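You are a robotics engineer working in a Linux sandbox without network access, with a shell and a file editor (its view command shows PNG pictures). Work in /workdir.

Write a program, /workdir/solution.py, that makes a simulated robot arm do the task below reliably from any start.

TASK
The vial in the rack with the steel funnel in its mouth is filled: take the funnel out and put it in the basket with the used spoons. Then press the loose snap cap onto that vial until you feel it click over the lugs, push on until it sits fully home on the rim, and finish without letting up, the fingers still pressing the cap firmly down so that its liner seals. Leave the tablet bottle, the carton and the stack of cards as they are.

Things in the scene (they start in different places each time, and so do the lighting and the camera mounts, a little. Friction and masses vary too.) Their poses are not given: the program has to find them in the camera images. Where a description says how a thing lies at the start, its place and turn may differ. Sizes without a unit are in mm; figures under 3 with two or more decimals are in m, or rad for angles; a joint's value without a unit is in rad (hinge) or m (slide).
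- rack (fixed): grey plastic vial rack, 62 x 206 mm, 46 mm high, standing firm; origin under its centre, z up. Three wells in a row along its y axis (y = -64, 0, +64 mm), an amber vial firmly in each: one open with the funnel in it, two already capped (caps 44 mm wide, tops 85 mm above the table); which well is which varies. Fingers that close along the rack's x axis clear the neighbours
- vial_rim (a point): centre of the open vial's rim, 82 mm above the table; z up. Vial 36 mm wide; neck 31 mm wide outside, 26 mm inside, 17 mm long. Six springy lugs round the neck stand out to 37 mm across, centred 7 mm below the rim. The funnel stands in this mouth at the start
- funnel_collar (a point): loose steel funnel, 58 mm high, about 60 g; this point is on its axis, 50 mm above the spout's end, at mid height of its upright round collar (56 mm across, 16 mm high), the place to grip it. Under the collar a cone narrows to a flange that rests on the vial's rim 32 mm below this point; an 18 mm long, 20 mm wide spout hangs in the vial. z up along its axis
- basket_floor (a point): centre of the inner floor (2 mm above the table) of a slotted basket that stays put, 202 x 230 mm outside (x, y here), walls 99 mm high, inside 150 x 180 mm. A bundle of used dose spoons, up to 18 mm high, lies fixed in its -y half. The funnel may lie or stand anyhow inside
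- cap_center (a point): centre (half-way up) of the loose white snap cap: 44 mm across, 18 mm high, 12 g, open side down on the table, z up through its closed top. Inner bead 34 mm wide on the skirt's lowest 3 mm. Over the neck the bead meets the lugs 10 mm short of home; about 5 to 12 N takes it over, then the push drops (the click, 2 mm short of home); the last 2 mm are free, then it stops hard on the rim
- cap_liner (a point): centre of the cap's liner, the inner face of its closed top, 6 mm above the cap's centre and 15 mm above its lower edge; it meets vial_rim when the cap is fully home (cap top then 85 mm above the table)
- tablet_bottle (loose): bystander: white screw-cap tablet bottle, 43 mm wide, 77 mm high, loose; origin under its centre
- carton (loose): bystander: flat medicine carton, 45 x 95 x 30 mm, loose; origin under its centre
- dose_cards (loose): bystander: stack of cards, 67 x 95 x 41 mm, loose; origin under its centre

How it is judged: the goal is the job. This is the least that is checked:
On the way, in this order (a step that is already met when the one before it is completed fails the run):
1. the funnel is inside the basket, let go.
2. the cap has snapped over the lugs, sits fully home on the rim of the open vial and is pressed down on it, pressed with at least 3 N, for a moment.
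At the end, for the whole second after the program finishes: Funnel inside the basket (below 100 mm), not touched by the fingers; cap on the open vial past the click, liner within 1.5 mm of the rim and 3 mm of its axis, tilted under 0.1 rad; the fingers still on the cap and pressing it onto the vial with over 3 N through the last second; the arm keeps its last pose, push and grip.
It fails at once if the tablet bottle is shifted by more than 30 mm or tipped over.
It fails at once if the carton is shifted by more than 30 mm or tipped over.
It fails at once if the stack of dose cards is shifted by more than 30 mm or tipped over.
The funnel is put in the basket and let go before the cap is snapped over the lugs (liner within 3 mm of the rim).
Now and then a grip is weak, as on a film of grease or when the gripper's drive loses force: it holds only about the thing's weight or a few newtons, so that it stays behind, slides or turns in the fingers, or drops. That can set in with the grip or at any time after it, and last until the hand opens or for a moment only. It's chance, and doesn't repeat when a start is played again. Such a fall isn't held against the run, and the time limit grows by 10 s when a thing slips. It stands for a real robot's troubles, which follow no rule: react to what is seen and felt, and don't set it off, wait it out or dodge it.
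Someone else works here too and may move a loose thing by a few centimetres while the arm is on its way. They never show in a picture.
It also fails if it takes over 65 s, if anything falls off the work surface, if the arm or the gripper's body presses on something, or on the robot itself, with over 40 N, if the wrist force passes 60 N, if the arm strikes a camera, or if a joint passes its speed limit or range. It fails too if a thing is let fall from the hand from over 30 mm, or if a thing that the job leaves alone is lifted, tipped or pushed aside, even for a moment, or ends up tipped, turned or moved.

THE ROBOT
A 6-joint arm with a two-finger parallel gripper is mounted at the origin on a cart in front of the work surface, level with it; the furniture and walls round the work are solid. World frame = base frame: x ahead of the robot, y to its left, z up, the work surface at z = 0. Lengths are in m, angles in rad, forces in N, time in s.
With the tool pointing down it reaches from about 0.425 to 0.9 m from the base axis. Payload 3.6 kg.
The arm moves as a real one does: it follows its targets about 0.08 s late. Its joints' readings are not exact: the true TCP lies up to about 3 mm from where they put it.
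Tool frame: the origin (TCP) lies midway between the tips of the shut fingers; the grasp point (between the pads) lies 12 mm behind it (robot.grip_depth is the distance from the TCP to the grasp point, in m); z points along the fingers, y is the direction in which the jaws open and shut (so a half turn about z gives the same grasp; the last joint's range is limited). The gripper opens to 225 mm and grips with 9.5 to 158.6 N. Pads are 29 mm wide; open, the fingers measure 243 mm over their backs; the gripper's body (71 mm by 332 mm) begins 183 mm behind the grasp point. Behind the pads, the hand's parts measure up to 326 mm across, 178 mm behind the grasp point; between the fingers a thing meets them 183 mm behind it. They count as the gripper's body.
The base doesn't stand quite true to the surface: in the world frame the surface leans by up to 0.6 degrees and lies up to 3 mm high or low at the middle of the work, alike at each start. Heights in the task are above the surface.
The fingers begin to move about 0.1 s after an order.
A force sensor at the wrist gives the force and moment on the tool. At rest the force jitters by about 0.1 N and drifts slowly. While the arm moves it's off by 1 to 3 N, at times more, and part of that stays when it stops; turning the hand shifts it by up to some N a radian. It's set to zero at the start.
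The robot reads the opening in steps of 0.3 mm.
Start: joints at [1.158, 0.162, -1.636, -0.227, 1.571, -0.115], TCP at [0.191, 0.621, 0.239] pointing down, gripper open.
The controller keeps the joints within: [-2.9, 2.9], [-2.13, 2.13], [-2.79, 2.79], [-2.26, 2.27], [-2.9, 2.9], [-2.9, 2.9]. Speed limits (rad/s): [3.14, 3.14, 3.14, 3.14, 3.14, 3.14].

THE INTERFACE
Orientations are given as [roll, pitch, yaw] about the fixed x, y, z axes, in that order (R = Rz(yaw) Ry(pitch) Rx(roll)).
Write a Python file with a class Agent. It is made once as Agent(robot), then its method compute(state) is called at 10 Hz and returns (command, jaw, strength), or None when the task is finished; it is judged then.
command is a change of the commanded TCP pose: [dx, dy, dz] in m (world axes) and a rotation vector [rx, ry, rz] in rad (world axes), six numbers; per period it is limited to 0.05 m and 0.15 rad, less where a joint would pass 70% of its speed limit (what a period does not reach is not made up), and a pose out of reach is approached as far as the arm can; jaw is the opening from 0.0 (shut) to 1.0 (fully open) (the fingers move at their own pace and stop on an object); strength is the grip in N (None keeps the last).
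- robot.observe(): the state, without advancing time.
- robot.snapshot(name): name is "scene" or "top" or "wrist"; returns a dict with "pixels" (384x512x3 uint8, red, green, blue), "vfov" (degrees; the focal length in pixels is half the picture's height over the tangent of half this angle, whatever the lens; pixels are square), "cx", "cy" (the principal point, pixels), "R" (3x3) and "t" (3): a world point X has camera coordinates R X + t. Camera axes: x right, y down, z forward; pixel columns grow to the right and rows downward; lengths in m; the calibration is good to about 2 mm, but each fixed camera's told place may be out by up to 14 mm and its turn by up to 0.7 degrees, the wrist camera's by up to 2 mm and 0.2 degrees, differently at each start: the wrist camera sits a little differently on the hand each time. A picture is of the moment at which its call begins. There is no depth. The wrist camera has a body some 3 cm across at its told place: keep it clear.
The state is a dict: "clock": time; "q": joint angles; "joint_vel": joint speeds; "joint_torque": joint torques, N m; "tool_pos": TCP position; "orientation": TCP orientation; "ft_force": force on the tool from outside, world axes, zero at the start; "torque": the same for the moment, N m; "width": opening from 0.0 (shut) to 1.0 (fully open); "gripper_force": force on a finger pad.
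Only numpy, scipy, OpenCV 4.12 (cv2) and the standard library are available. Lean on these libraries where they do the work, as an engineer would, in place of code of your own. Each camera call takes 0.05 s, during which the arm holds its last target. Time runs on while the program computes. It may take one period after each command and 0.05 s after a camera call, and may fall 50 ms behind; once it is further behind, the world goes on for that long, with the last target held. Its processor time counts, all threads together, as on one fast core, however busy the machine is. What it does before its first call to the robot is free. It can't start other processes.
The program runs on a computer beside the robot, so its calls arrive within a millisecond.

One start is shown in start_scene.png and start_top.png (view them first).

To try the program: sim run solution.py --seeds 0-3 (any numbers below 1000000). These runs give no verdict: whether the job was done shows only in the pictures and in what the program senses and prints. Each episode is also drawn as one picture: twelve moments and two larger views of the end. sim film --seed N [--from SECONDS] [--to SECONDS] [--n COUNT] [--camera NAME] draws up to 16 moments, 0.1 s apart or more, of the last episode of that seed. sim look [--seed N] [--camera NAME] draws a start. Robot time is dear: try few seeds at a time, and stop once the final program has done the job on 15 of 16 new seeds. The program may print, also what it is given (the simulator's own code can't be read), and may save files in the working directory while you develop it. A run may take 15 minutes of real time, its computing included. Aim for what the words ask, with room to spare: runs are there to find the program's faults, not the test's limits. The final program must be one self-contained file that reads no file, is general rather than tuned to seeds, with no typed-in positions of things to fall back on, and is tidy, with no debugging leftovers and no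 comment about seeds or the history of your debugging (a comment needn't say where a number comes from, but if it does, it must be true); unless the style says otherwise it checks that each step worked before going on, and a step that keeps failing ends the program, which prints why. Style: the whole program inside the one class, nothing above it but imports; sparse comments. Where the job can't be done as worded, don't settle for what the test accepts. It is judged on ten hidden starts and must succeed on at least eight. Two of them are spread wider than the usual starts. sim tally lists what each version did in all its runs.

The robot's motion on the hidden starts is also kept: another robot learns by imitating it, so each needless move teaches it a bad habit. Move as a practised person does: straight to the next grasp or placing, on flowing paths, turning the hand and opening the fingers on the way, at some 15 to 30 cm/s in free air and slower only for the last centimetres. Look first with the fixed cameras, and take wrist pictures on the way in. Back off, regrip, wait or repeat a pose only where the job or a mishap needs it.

View /workdir/start_scene.png

View /workdir/start_top.png

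```bash
cd /workdir; ls -la; sim --help; sim run --help; sim look --help; sim film --help; nproc; python3 -V
```

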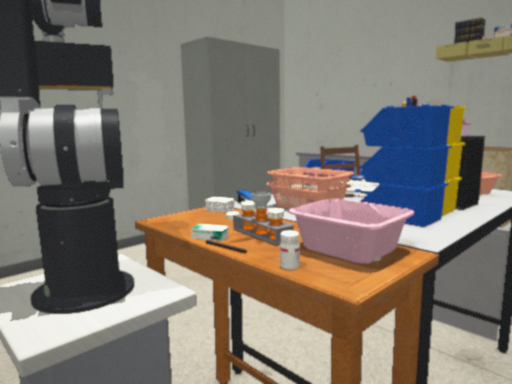

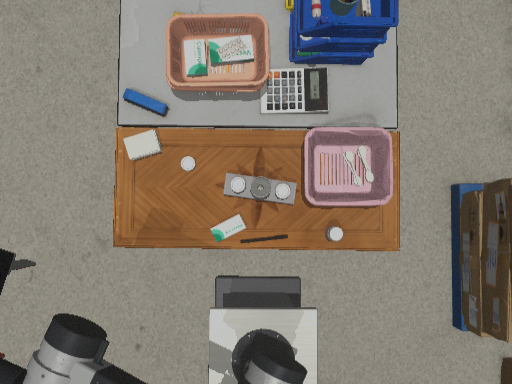

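```text
total 592
drwxr-xr-x  3 agent agent   4096 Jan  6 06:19 .
drwxr-xr-x 23 root  root    4096 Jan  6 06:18 ..
drwxr-xr-x  2 agent agent   4096 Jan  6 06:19 pics
-rw-r--r--  1 agent agent 283804 Jan  1  1970 start_scene.png
-rw-r--r--  1 agent agent 306267 Jan  1  1970 start_top.png
usage: sim [-h] {run,look,film,tally} ...

positional arguments:
  {run,look,film,tally}

options:
  -h, --help            show this help message and exit
usage: sim run [-h] [--seeds SEEDS] [--film] program

positional arguments:
  program

options:
  -h, --help     show this help message and exit
  --seeds SEEDS
  --film
usage: sim look [-h] [--seed SEED] [--camera CAMERA]

options:
  -h, --help       show this help message and exit
  --seed SEED
  --camera CAMERA
usage: sim film [-h] [--seed SEED] [--from START] [--to STOP] [--n N]
                [--camera CAMERA]

options:
  -h, --help       show this help message and exit
  --seed SEED
  --from START
  --to STOP
  --n N
  --camera CAMERA
4
Python 3.13.15
```

```bash
cd /workdir; mkdir -p dev; cat > dev/snap.py <<'E'
import numpy as np, pickle, time, os
class Agent:
    def __init__(s, robot):
        s.r=robot
        d={n:robot.snapshot(n) for n in ("scene","top","wrist")}
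        d['state']=robot.observe()
        k=len([f for f in os.listdir('/workdir/dev') if f.startswith('s_')])
        pickle.dump(d,open('/workdir/dev/s_%d.pkl'%k,'wb'))
        print(k,d['state'], robot.grip_depth,[a for a in dir(robot) if a[0]!='_'])
        for n in ("scene","top","wrist"):
            c=d[n];print(n,c['vfov'],c['cx'],c['cy'],np.round(-np.array(c['R']).T@c['t'],3),np.round(c['R'],3).tolist())
    def compute(s,st): return None
E
sim run dev/snap.py --seeds 0-11; ls . dev pics
```

```text
seed 0: ran (1.45 s)
  peaks (forces smoothed over 0.04 s; joint_speed as a share of its limit): {'wrist_N': 0.27, 'joint_speed': 0.0}
  printed:
    2 {'clock': 0.15, 'q': array([ 1.15768244,  0.16184514, -1.6363092 , -0.22642725,  1.57079417,
           -0.11529634]), 'joint_vel': array([-8.65856633e-05,  9.68071676e-04, -1.01881075e-03,  1.56042904e-04,
           -1.24151440e-04, -1.00033275e-03]), 'joint_torque': array([ 3.83067766e-01, -6.14447941e+01,  4.07582085e+01, -1.10596664e+01,
           -1.53166309e-03,  2.78215536e-02]), 'tool_pos': array([0.19060908, 0.62113609, 0.23802359]), 'orientation': array([-3.14148772e+00,  9.24829911e-04,  1.27297883e+00]), 'ft_force': array([0.02212953, 0.12990006, 0.21219225]), 'torque': array([-0.00349708,  0.00235496,  0.01602931]), 'gripper_force': 0.0, 'width': 1.0005158765454059} 0.0115 ['MotionError', 'grip_depth', 'observe', 'snapshot']
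    scene 53.55947931245507 251.22023662861122 193.05618146806265 [-0.236 -0.737  0.306] [[0.717, -0.696, -0.035], [-0.158, -0.113, -0.981], [0.679, 0.709, -0.191]]
    top 40.00902608589637 254.47954635090218 187.77022010943895 [0.438 0.061 1.554] [[-0.003, -1.0, -0.004], [-0.998, 0.003, -0.058], [0.058, 0.004, -0.998]]
    wrist 64.74981480419866 254.06470872827035 190.13728019233704 [0.216 0.713 0.533] [[0.956, -0.293, -0.0], [-0.285, -0.93, 0.23], [-0.067, -0.22, -0.973]]
seed 1: ran (1.45 s)
  peaks (forces smoothed over 0.04 s; joint_speed as a share of its limit): {'wrist_N': 0.27, 'joint_speed': 0.0}
  printed:
    0 {'clock': 0.15, 'q': array([ 1.15768776,  0.16183494, -1.63631041, -0.2264307 ,  1.5707932 ,
           -0.11530412]), 'joint_vel': array([-6.87988133e-05, -5.98755581e-04, -3.47024280e-04,  8.38996078e-04,
            2.64337438e-04,  1.25950281e-03]), 'joint_torque': array([ 3.12855754e-01, -6.13149866e+01,  4.07235422e+01, -1.10049669e+01,
            6.15132899e-02,  1.68935140e-02]), 'tool_pos': array([0.19060659, 0.62113805, 0.2380303 ]), 'orientation': array([-3.14149010e+00,  9.12592854e-04,  1.27299193e+00]), 'ft_force': array([0.01659838, 0.09667402, 0.2929503 ]), 'torque': array([ 0.01820465, -0.00144098,  0.00049148]), 'gripper_force': 0.0, 'width': 1.0005158765454059} 0.0115 ['MotionError', 'grip_depth', 'observe', 'snapshot']
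    scene 53.55947931245507 251.22023662861122 193.05618146806265 [-0.216 -0.716  0.301] [[0.72, -0.694, -0.002], [-0.136, -0.138, -0.981], [0.681, 0.706, -0.194]]
    top 40.00902608589637 254.47954635090218 187.77022010943895 [0.428 0.054 1.543] [[-0.019, -1.0, -0.005], [-0.999, 0.019, -0.036], [0.036, 0.004, -0.999]]
    wrist 64.74981480419866 254.06470872827035 190.13728019233704 [0.216 0.713 0.533] [[0.956, -0.293, -0.0], [-0.285, -0.93, 0.23], [-0.067, -0.22, -0.973]]
seed 2: ran (1.45 s)
  peaks (forces smoothed over 0.04 s; joint_speed as a share of its limit): {'wrist_N': 0.27, 'joint_speed': 0.0}
  printed:
    3 {'clock': 0.15, 'q': array([ 1.15769155,  0.16183561, -1.63631381, -0.22643495,  1.57079734,
           -0.11529767]), 'joint_vel': array([-0.0007029 ,  0.00086571,  0.00022195,  0.0013108 ,  0.00042377,
            0.00012518]), 'joint_torque': array([ 3.60271086e-01, -6.14306413e+01,  4.07326415e+01, -1.10144900e+01,
            7.64183864e-03, -2.05787388e-02]), 'tool_pos': array([0.19060279, 0.62113945, 0.23802893]), 'orientation': array([-3.14148602e+00,  9.11935788e-04,  1.27298926e+00]), 'ft_force': array([-0.08175958,  0.06698754,  0.26850605]), 'torque': array([0.00656639, 0.00209403, 0.00035356]), 'gripper_force': 0.0, 'width': 1.0005158765454059} 0.0115 ['MotionError', 'grip_depth', 'observe', 'snapshot']
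    scene 53.55947931245507 251.22023662861122 193.05618146806265 [-0.243 -0.731  0.306] [[0.721, -0.693, 0.002], [-0.136, -0.144, -0.98], [0.68, 0.706, -0.198]]
    top 40.00902608589637 254.47954635090218 187.77022010943895 [0.421 0.042 1.581] [[-0.031, -0.999, -0.011], [-0.998, 0.031, -0.06], [0.06, 0.009, -0.998]]
    wrist 64.74981480419866 254.06470872827035 190.13728019233704 [0.216 0.713 0.533] [[0.956, -0.293, -0.0], [-0.285, -0.93, 0.23], [-0.067, -0.22, -0.973]]
seed 3: ran (1.45 s)
  peaks (forces smoothed over 0.04 s; joint_speed as a share of its limit): {'wrist_N': 0.27, 'joint_speed': 0.0}
  printed:
    1 {'clock': 0.15, 'q': array([ 1.15770411,  0.16183778, -1.63630365, -0.22643138,  1.5707917 ,
           -0.11530393]), 'joint_vel': array([0.00020692, 0.00103608, 0.00034688, 0.00066524, 0.0013408 ,
           0.00074371]), 'joint_torque': array([ 3.38534275e-01, -6.14356996e+01,  4.07169063e+01, -1.10262430e+01,
           -5.23205733e-02, -4.34539169e-02]), 'tool_pos': array([0.1905983 , 0.62114395, 0.23803253]), 'orientation': array([-3.14149212e+00,  9.08193674e-04,  1.27300809e+00]), 'ft_force': array([-0.01589859, -0.00277219,  0.21848446]), 'torque': array([-0.00037926,  0.01014383,  0.01124717]), 'gripper_force': 0.0, 'width': 1.0005158765454059} 0.0115 ['MotionError', 'grip_depth', 'observe', 'snapshot']
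    scene 53.55947931245507 251.22023662861122 193.05618146806265 [-0.231 -0.717  0.311] [[0.737, -0.675, 0.032], [-0.11, -0.166, -0.98], [0.667, 0.719, -0.196]]
    top 40.00902608589637 254.47954635090218 187.77022010943895 [0.435 0.042 1.574] [[-0.012, -1.0, -0.002], [-0.999, 0.012, -0.043], [0.043, 0.002, -0.999]]
    wrist 64.74981480419866 254.06470872827035 190.13728019233704 [0.216 0.713 0.533] [[0.956, -0.293, -0.0], [-0.285, -0.93, 0.23], [-0.067, -0.22, -0.973]]
seed 4: ran (1.45 s)
  peaks (forces smoothed over 0.04 s; joint_speed as a share of its limit): {'wrist_N': 0.27, 'joint_speed': 0.0}
  printed:
    5 {'clock': 0.15, 'q': array([ 1.1577041 ,  0.16183267, -1.63629645, -0.22642282,  1.57078943,
           -0.11530049]), 'joint_vel': array([-0.00119475,  0.00050792, -0.00026225,  0.00066238,  0.00028396,
           -0.00045806]), 'joint_torque': array([ 3.07549280e-01, -6.14589297e+01,  4.06804253e+01, -1.09774542e+01,
            3.96401353e-02, -3.38852864e-02]), 'tool_pos': array([0.19059921, 0.62114382, 0.23803792]), 'orientation': array([-3.14149481e+00,  9.04718506e-04,  1.27300463e+00]), 'ft_force': array([ 0.11409225, -0.06041367,  0.42318737]), 'torque': array([ 0.01944935, -0.00614653,  0.00771559]), 'gripper_force': 0.0, 'width': 1.0005158765454059} 0.0115 ['MotionError', 'grip_depth', 'observe', 'snapshot']
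    scene 53.55947931245507 251.22023662861122 193.05618146806265 [-0.226 -0.709  0.33 ] [[0.718, -0.696, 0.005], [-0.155, -0.166, -0.974], [0.678, 0.699, -0.227]]
    top 40.00902608589637 254.47954635090218 187.77022010943895 [0.432 0.051 1.536] [[-0.038, -0.999, -0.0], [-0.997, 0.038, -0.06], [0.059, -0.002, -0.998]]
    wrist 64.74981480419866 254.06470872827035 190.13728019233704 [0.216 0.713 0.533] [[0.956, -0.293, -0.0], [-0.285, -0.93, 0.23], [-0.067, -0.22, -0.973]]
seed 5: ran (1.45 s)
  peaks (forces smoothed over 0.04 s; joint_speed as a share of its limit): {'wrist_N': 0.27, 'joint_speed': 0.0}
  printed:
    4 {'clock': 0.15, 'q': array([ 1.15769719,  0.16185015, -1.63630887, -0.22643298,  1.57079184,
           -0.11530904]), 'joint_vel': array([-0.00015677,  0.00159076,  0.00013455,  0.00092272,  0.00060181,
           -0.00157642]), 'joint_torque': array([ 3.59269013e-01, -6.14193186e+01,  4.06742254e+01, -1.10247862e+01,
            3.36112817e-02,  1.72598587e-02]), 'tool_pos': array([0.19060161, 0.62114052, 0.23802193]), 'orientation': array([-3.14149015e+00,  9.24053532e-04,  1.27300628e+00]), 'ft_force': array([-0.07766238, -0.10808428,  0.33381588]), 'torque': array([ 0.00243586, -0.00281617, -0.00282488]), 'gripper_force': 0.0, 'width': 1.0005158765454059} 0.0115 ['MotionError', 'grip_depth', 'observe', 'snapshot']
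    scene 53.55947931245507 251.22023662861122 193.05618146806265 [-0.225 -0.704  0.304] [[0.713, -0.701, -0.011], [-0.133, -0.12, -0.984], [0.688, 0.703, -0.179]]
    top 40.00902608589637 254.47954635090218 187.77022010943895 [0.408 0.049 1.569] [[-0.025, -1.0, -0.002], [-0.997, 0.025, -0.067], [0.067, 0.001, -0.998]]
    wrist 64.74981480419866 254.06470872827035 190.13728019233704 [0.216 0.713 0.533] [[0.956, -0.293, -0.0], [-0.285, -0.93, 0.23], [-0.067, -0.22, -0.973]]
seed 6: ran (1.45 s)
  peaks (forces smoothed over 0.04 s; joint_speed as a share of its limit): {'wrist_N': 0.27, 'joint_speed': 0.0}
  printed:
    6 {'clock': 0.15, 'q': array([ 1.15769779,  0.16184044, -1.63629931, -0.22644113,  1.5707962 ,
           -0.11531129]), 'joint_vel': array([-0.00022283, -0.00033406,  0.00039956,  0.001305  , -0.00158939,
           -0.00108855]), 'joint_torque': array([ 3.22001147e-01, -6.14566775e+01,  4.07505820e+01, -1.10441891e+01,
            6.41882790e-02,  2.96847586e-02]), 'tool_pos': array([0.19060291, 0.62114866, 0.23803566]), 'orientation': array([-3.14148897e+00,  8.96322601e-04,  1.27300913e+00]), 'ft_force': array([0.04817386, 0.02629804, 0.18216907]), 'torque': array([ 0.01798109, -0.00011032,  0.00241551]), 'gripper_force': 0.0, 'width': 1.0005158765454059} 0.0115 ['MotionError', 'grip_depth', 'observe', 'snapshot']
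    scene 53.55947931245507 251.22023662861122 193.05618146806265 [-0.217 -0.702  0.33 ] [[0.721, -0.693, -0.016], [-0.148, -0.132, -0.98], [0.677, 0.709, -0.198]]
    top 40.00902608589637 254.47954635090218 187.77022010943895 [0.413 0.033 1.575] [[0.027, -1.0, -0.003], [-0.998, -0.027, -0.057], [0.057, 0.004, -0.998]]
    wrist 64.74981480419866 254.06470872827035 190.13728019233704 [0.216 0.713 0.533] [[0.956, -0.293, -0.0], [-0.285, -0.93, 0.23], [-0.067, -0.22, -0.973]]
seed 7: ran (1.45 s)
  peaks (forces smoothed over 0.04 s; joint_speed as a share of its limit): {'wrist_N': 0.27, 'joint_speed': 0.0}
  printed:
    7 {'clock': 0.15, 'q': array([ 1.15769859,  0.16183881, -1.63630989, -0.22643269,  1.57079538,
           -0.11528693]), 'joint_vel': array([-0.00139586,  0.00023044,  0.00016569,  0.00102408, -0.00014167,
           -0.00051324]), 'joint_torque': array([ 3.66271044e-01, -6.13847445e+01,  4.07935976e+01, -1.10469946e+01,
           -2.54023836e-02, -8.28653789e-02]), 'tool_pos': array([0.19059944, 0.62114123, 0.23802859]), 'orientation': array([-3.14148780e+00,  9.13686471e-04,  1.27298557e+00]), 'ft_force': array([ 0.03200752, -0.03689948,  0.08825963]), 'torque': array([ 0.00161336,  0.00901706, -0.00198485]), 'gripper_force': 0.0, 'width': 1.0005158765454059} 0.0115 ['MotionError', 'grip_depth', 'observe', 'snapshot']
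    scene 53.55947931245507 251.22023662861122 193.05618146806265 [-0.252 -0.723  0.297] [[0.7, -0.714, -0.017], [-0.133, -0.107, -0.985], [0.702, 0.692, -0.17]]
    top 40.00902608589637 254.47954635090218 187.77022010943895 [0.427 0.058 1.542] [[-0.012, -1.0, 0.019], [-0.999, 0.011, -0.049], [0.049, -0.02, -0.999]]
    wrist 64.74981480419866 254.06470872827035 190.13728019233704 [0.216 0.713 0.533] [[0.956, -0.293, -0.0], [-0.285, -0.93, 0.23], [-0.067, -0.22, -0.973]]
seed 8: ran (1.45 s)
  peaks (forces smoothed over 0.04 s; joint_speed as a share of its limit): {'wrist_N': 0.27, 'joint_speed': 0.0}
  printed:
    9 {'clock': 0.15, 'q': array([ 1.15769009,  0.16184474, -1.63631322, -0.22642386,  1.57079082,
           -0.11529013]), 'joint_vel': array([-1.15081925e-03, -4.43452071e-04,  6.96088277e-04,  7.56046829e-04,
            1.81122993e-04, -7.56436823e-05]), 'joint_torque': array([ 3.07091159e-01, -6.14289349e+01,  4.06584438e+01, -1.10613016e+01,
            7.24516756e-02, -4.62747702e-02]), 'tool_pos': array([0.19060424, 0.62113412, 0.23802072]), 'orientation': array([-3.14149025e+00,  9.32179842e-04,  1.27298027e+00]), 'ft_force': array([-0.09370145, -0.04977523,  0.19714131]), 'torque': array([ 0.00484408, -0.00500232, -0.00279161]), 'gripper_force': 0.0, 'width': 1.0005158765454059} 0.0115 ['MotionError', 'grip_depth', 'observe', 'snapshot']
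    scene 53.55947931245507 251.22023662861122 193.05618146806265 [-0.247 -0.713  0.32 ] [[0.701, -0.712, 0.029], [-0.117, -0.156, -0.981], [0.703, 0.684, -0.193]]
    top 40.00902608589637 254.47954635090218 187.77022010943895 [0.407 0.052 1.568] [[-0.032, -0.999, 0.007], [-0.997, 0.031, -0.071], [0.071, -0.009, -0.997]]
    wrist 64.74981480419866 254.06470872827035 190.13728019233704 [0.216 0.713 0.533] [[0.956, -0.293, -0.0], [-0.285, -0.93, 0.23], [-0.067, -0.22, -0.973]]
seed 9: ran (1.45 s)
  peaks (forces smoothed over 0.04 s; joint_speed as a share of its limit): {'wrist_N': 0.27, 'joint_speed': 0.0}
  printed:
    10 {'clock': 0.15, 'q': array([ 1.15769541,  0.16182703, -1.636298  , -0.22641998,  1.57080161,
           -0.11530414]), 'joint_vel': array([-0.00031918,  0.00062508,  0.00125549,  0.00231534, -0.00025026,
            0.00030479]), 'joint_torque': array([ 3.67240228e-01, -6.13494846e+01,  4.07892026e+01, -1.10507250e+01,
            3.42310835e-02, -4.69130981e-02]), 'tool_pos': array([0.19059964, 0.62114261, 0.23803998]), 'orientation': array([-3.14148286e+00,  9.02076380e-04,  1.27299960e+00]), 'ft_force': array([-0.06496333,  0.05107424,  0.11853648]), 'torque': array([0.00403151, 0.00535612, 0.00233807]), 'gripper_force': 0.0, 'width': 1.0005158765454059} 0.0115 ['MotionError', 'grip_depth', 'observe', 'snapshot']
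    scene 53.55947931245507 251.22023662861122 193.05618146806265 [-0.244 -0.7    0.302] [[0.708, -0.706, -0.004], [-0.124, -0.118, -0.985], [0.695, 0.698, -0.171]]
    top 40.00902608589637 254.47954635090218 187.77022010943895 [0.411 0.049 1.571] [[0.007, -1.0, -0.015], [-0.997, -0.006, -0.072], [0.072, 0.016, -0.997]]
    wrist 64.74981480419866 254.06470872827035 190.13728019233704 [0.216 0.713 0.533] [[0.956, -0.293, -0.0], [-0.285, -0.93, 0.23], [-0.067, -0.22, -0.973]]
seed 10: ran (1.45 s)
  peaks (forces smoothed over 0.04 s; joint_speed as a share of its limit): {'wrist_N': 0.27, 'joint_speed': 0.0}
  printed:
    8 {'clock': 0.15, 'q': array([ 1.15769483,  0.16183491, -1.63630608, -0.22643375,  1.57080257,
           -0.11530495]), 'joint_vel': array([-6.45333121e-04, -6.83560968e-05, -1.50340561e-04,  7.94337768e-04,
           -2.76261148e-04,  7.69114549e-04]), 'joint_torque': array([ 3.81053271e-01, -6.14263706e+01,  4.07593284e+01, -1.10270495e+01,
            2.45106608e-02,  7.79399165e-03]), 'tool_pos': array([0.19060016, 0.62114379, 0.23803355]), 'orientation': array([-3.14148165e+00,  9.04152065e-04,  1.27299983e+00]), 'ft_force': array([-0.05965102,  0.26088226,  0.18346498]), 'torque': array([-0.00536909, -0.01012018,  0.00468169]), 'gripper_force': 0.0, 'width': 1.0005158765454059} 0.0115 ['MotionError', 'grip_depth', 'observe', 'snapshot']
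    scene 53.55947931245507 251.22023662861122 193.05618146806265 [-0.249 -0.708  0.302] [[0.704, -0.71, 0.03], [-0.111, -0.152, -0.982], [0.701, 0.688, -0.186]]
    top 40.00902608589637 254.47954635090218 187.77022010943895 [0.422 0.041 1.575] [[-0.031, -1.0, 0.001], [-0.998, 0.031, -0.052], [0.052, -0.002, -0.999]]
    wrist 64.74981480419866 254.06470872827035 190.13728019233704 [0.216 0.713 0.533] [[0.956, -0.293, -0.0], [-0.285, -0.93, 0.23], [-0.067, -0.22, -0.973]]
seed 11: ran (1.45 s)
  peaks (forces smoothed over 0.04 s; joint_speed as a share of its limit): {'wrist_N': 0.27, 'joint_speed': 0.0}
  printed:
    11 {'clock': 0.15, 'q': array([ 1.15769504,  0.16184003, -1.63631296, -0.22643798,  1.5708029 ,
           -0.1153038 ]), 'joint_vel': array([ 2.94390884e-04,  8.67399675e-04, -5.26915899e-05,  7.40697071e-04,
           -3.42146093e-04,  1.28928794e-05]), 'joint_torque': array([ 4.03667512e-01, -6.13592211e+01,  4.06999855e+01, -1.10725593e+01,
            2.65499073e-02,  1.57125245e-02]), 'tool_pos': array([0.1905992 , 0.62114225, 0.2380273 ]), 'orientation': array([-3.14148043e+00,  9.11828589e-04,  1.27299889e+00]), 'ft_force': array([-0.10605485,  0.03974949,  0.16533665]), 'torque': array([ 0.00914745, -0.00048707, -0.00387352]), 'gripper_force': 0.0, 'width': 1.0005158765454059} 0.0115 ['MotionError', 'grip_depth', 'observe', 'snapshot']
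    scene 53.55947931245507 251.22023662861122 193.05618146806265 [-0.25  -0.711  0.32 ] [[0.726, -0.688, 0.022], [-0.13, -0.169, -0.977], [0.676, 0.706, -0.212]]
    top 40.00902608589637 254.47954635090218 187.77022010943895 [0.405 0.048 1.544] [[0.012, -1.0, -0.004], [-0.997, -0.011, -0.072], [0.072, 0.005, -0.997]]
    wrist 64.74981480419866 254.06470872827035 190.13728019233704 [0.216 0.713 0.533] [[0.956, -0.293, -0.0], [-0.285, -0.93, 0.23], [-0.067, -0.22, -0.973]]
12 run
.:
dev
pics
start_scene.png
start_top.png

dev:
s_0.pkl
s_1.pkl
s_10.pkl
s_11.pkl
s_2.pkl
s_3.pkl
s_4.pkl
s_5.pkl
s_6.pkl
s_7.pkl
s_8.pkl
s_9.pkl
snap.py

pics:
```

```bash
cd /workdir/dev; cat > mv.py <<'E'
import os
m={2:0,0:1,3:2,1:3,5:4,4:5,6:6,7:7,9:8,10:9,8:10,11:11}
for k,s in m.items(): os.rename(f's_{k}.pkl',f'seed{s}.pkl')
E
python3 mv.py; cat > mont.py <<'E'
import pickle,cv2,numpy as np
T=[];S=[]
for s in range(12):
    d=pickle.load(open(f'seed{s}.pkl','rb'))
    T.append(cv2.resize(d['top']['pixels'][100:280,90:420,::-1],None,fx=2,fy=2,interpolation=cv2.INTER_CUBIC))
    S.append(cv2.resize(d['scene']['pixels'][150:330,120:450,::-1],None,fx=2,fy=2,interpolation=cv2.INTER_CUBIC))
g=lambda L:np.vstack([np.hstack(L[i:i+3]) for i in range(0,12,3)])
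cv2.imwrite('T.png',g(T));cv2.imwrite('S.png',g(S));cv2.imwrite('W.png',d['wrist']['pixels'][...,::-1])
E
python3 mont.py
```

View /workdir/dev/T.png

View /workdir/dev/S.png

View /workdir/dev/W.png

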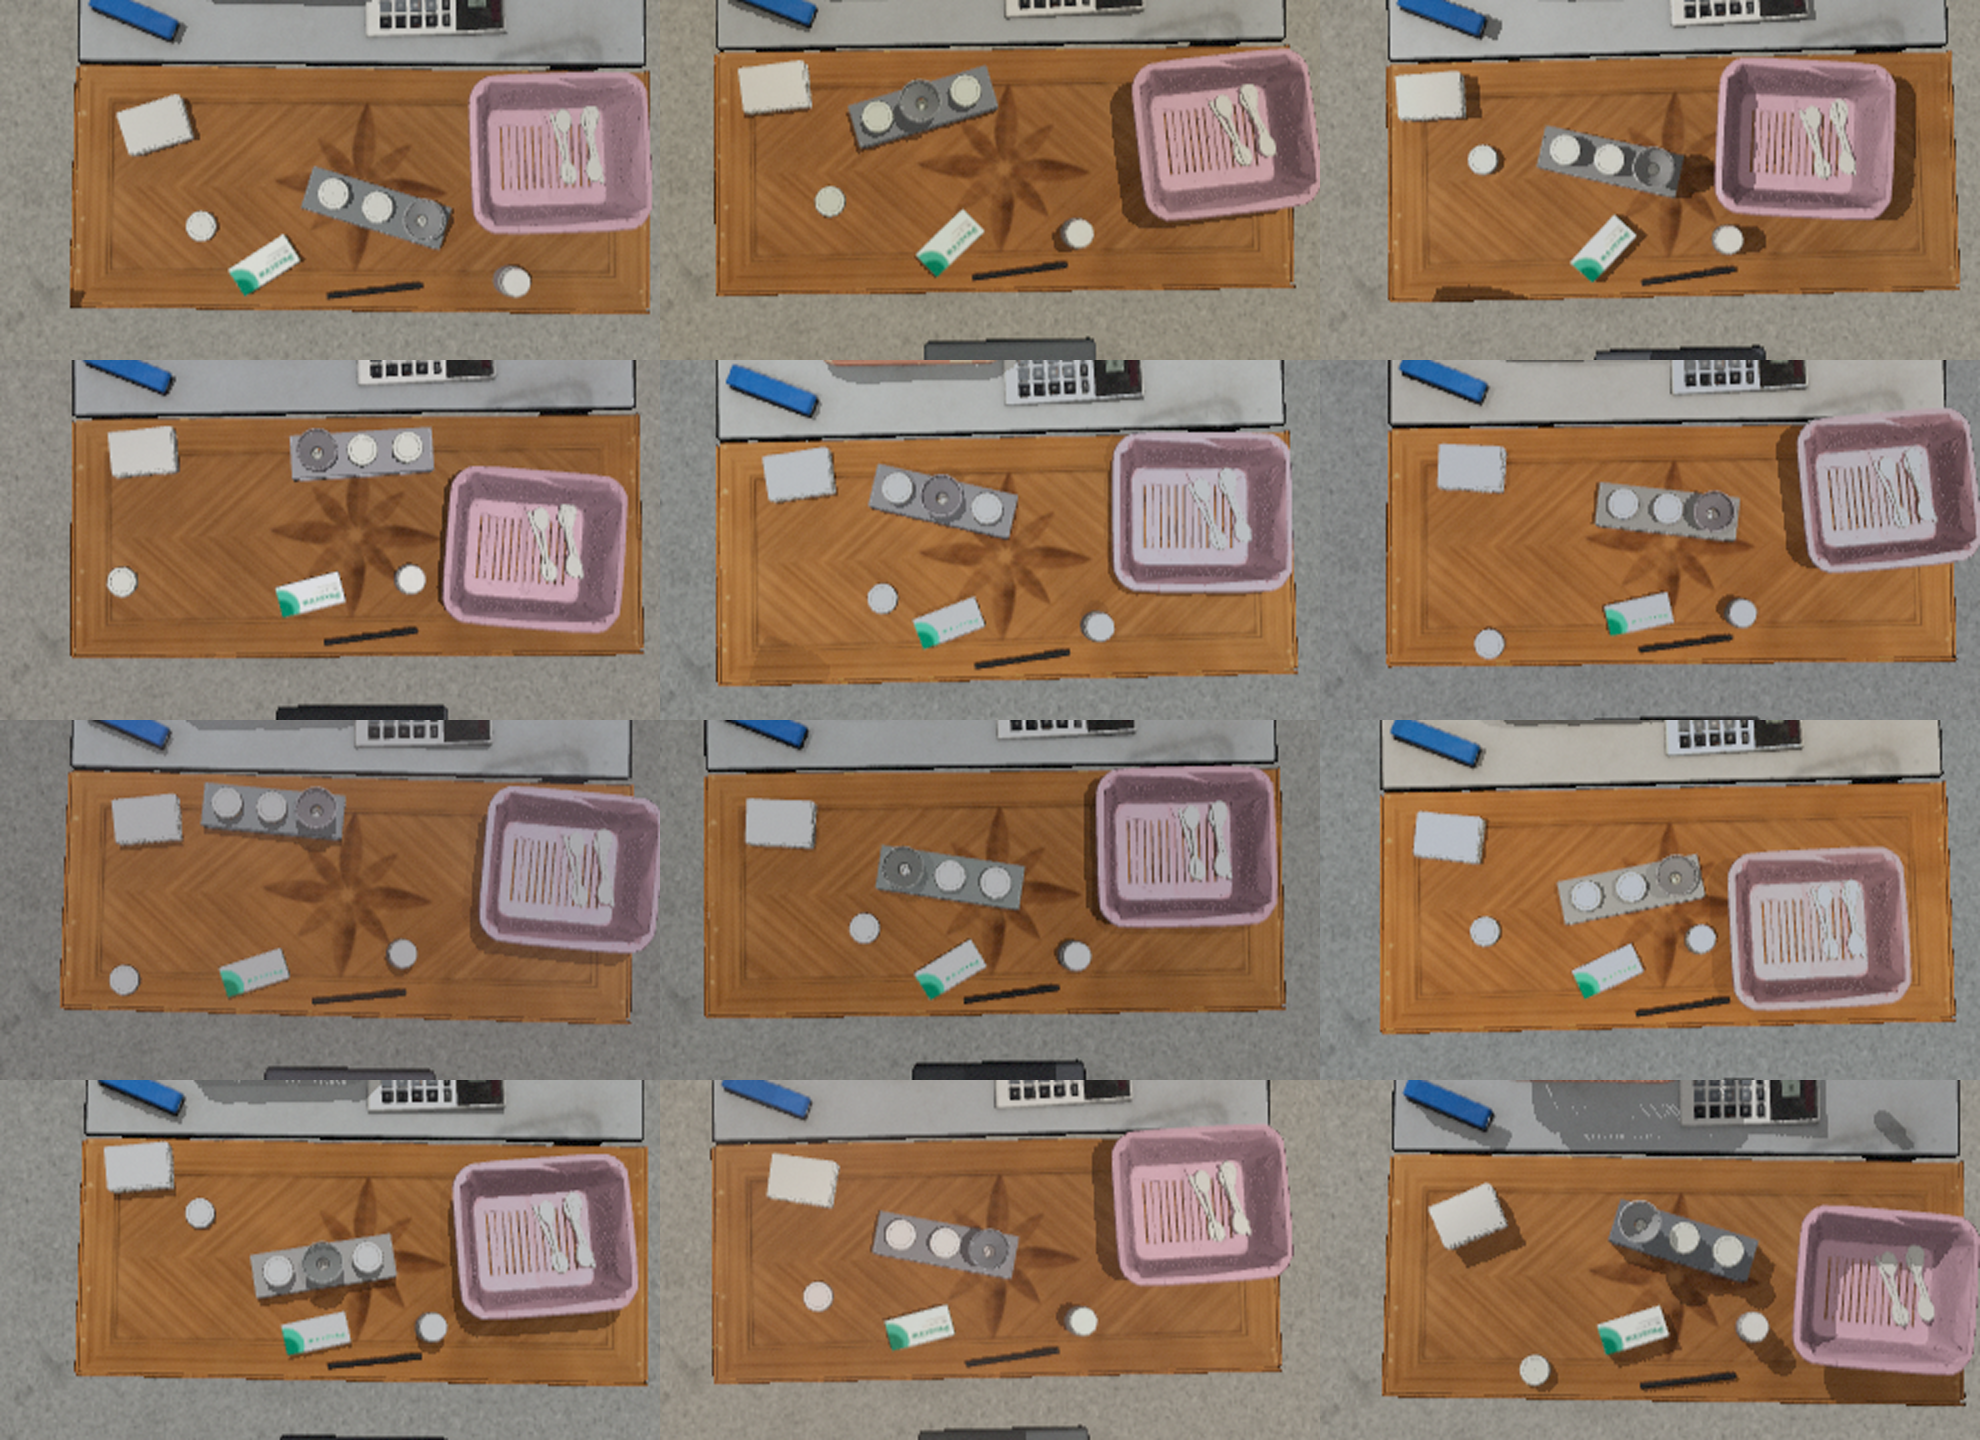

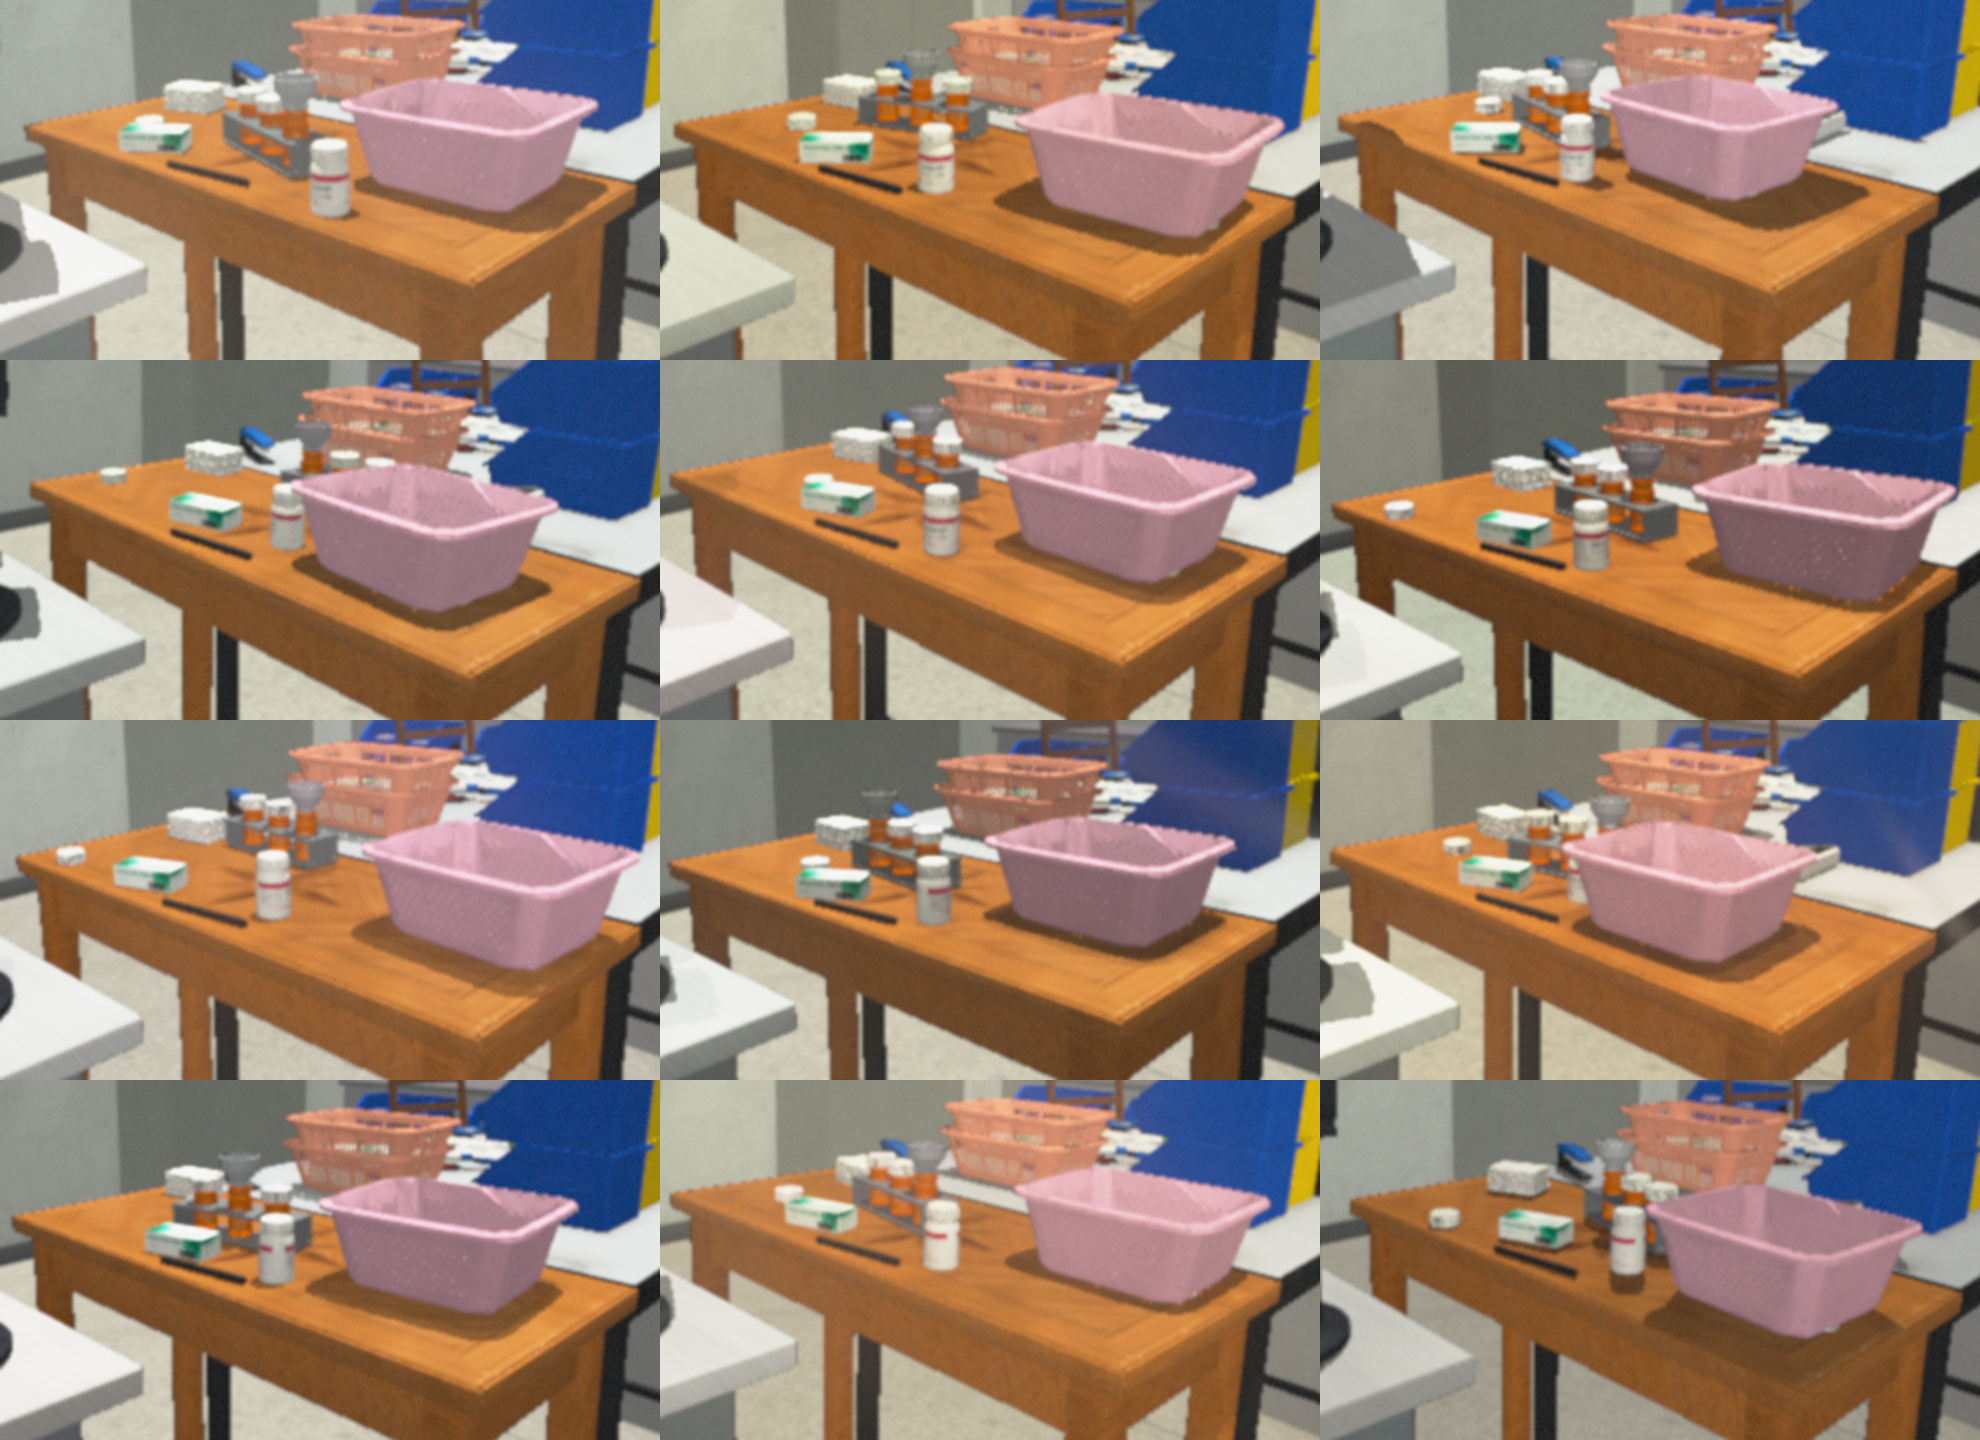

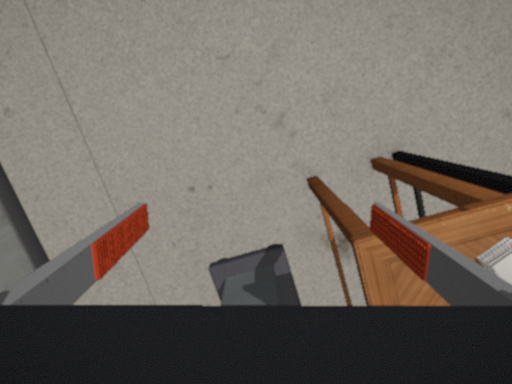

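```bash
cd /workdir/dev; cat > top.py <<'E'
import pickle,cv2,numpy as np,time
def cam(c):
    f=192/np.tan(np.radians(c['vfov'])/2);K=np.array([[f,0,c['cx']],[0,f,c['cy']],[0,0,1]])
    return K@np.c_[c['R'],c['t']]
def rect(c,z,o,res,shape):
    P=cam(c);H=P@np.array([[0,res,o[0]],[res,0,o[1]],[0,0,z],[0,0,1]])
    return cv2.warpPerspective(c['pixels'],H,shape[::-1],flags=cv2.INTER_LINEAR|cv2.WARP_INVERSE_MAP)
if __name__=='__main__':
  out=[]
  for s in range(12):
    d=pickle.load(open(f'seed{s}.pkl','rb'))
    im=rect(d['top'],0.04,(0.3,-0.5),.002,(300,500)).astype(np.float32)
    r,g,b=im.transpose(2,0,1)
    grey=np.clip((b/(r+1)-.4)/.35,0,1)
    pink=((r+b)/2-g)/(g+10)*(b>.85*g)
    out.append(np.vstack([grey*255,np.clip(pink*1000,0,255)]))
  cv2.imwrite('o.png',np.vstack([np.hstack(out[i:i+4]) for i in range(0,12,4)]))
  d=pickle.load(open(f'seed0.pkl','rb'))
  P=cam(d['top'])
  for name,u,v,z in [('tbl',125,133,0),('tbl',415,255,0),('salmon',220,90,.17),('blue',340,62,.1)]:
    A=np.c_[P[:,:2],-np.array([u,v,1])];print(name,np.linalg.solve(A,-P[:,2]*z-P[:,3])[:2])
E
python3 top.py
```

View /workdir/dev/o.png

```text
tbl [0.69185341 0.45157284]
tbl [ 0.32892135 -0.40208811]
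salmon [0.77834371 0.15740559]
blue [ 0.87358339 -0.17361639]
[ WARN:0@0.178] global loadsave.cpp:1063 imwrite_ Unsupported depth image for selected encoder is fallbacked to CV_8U.
```

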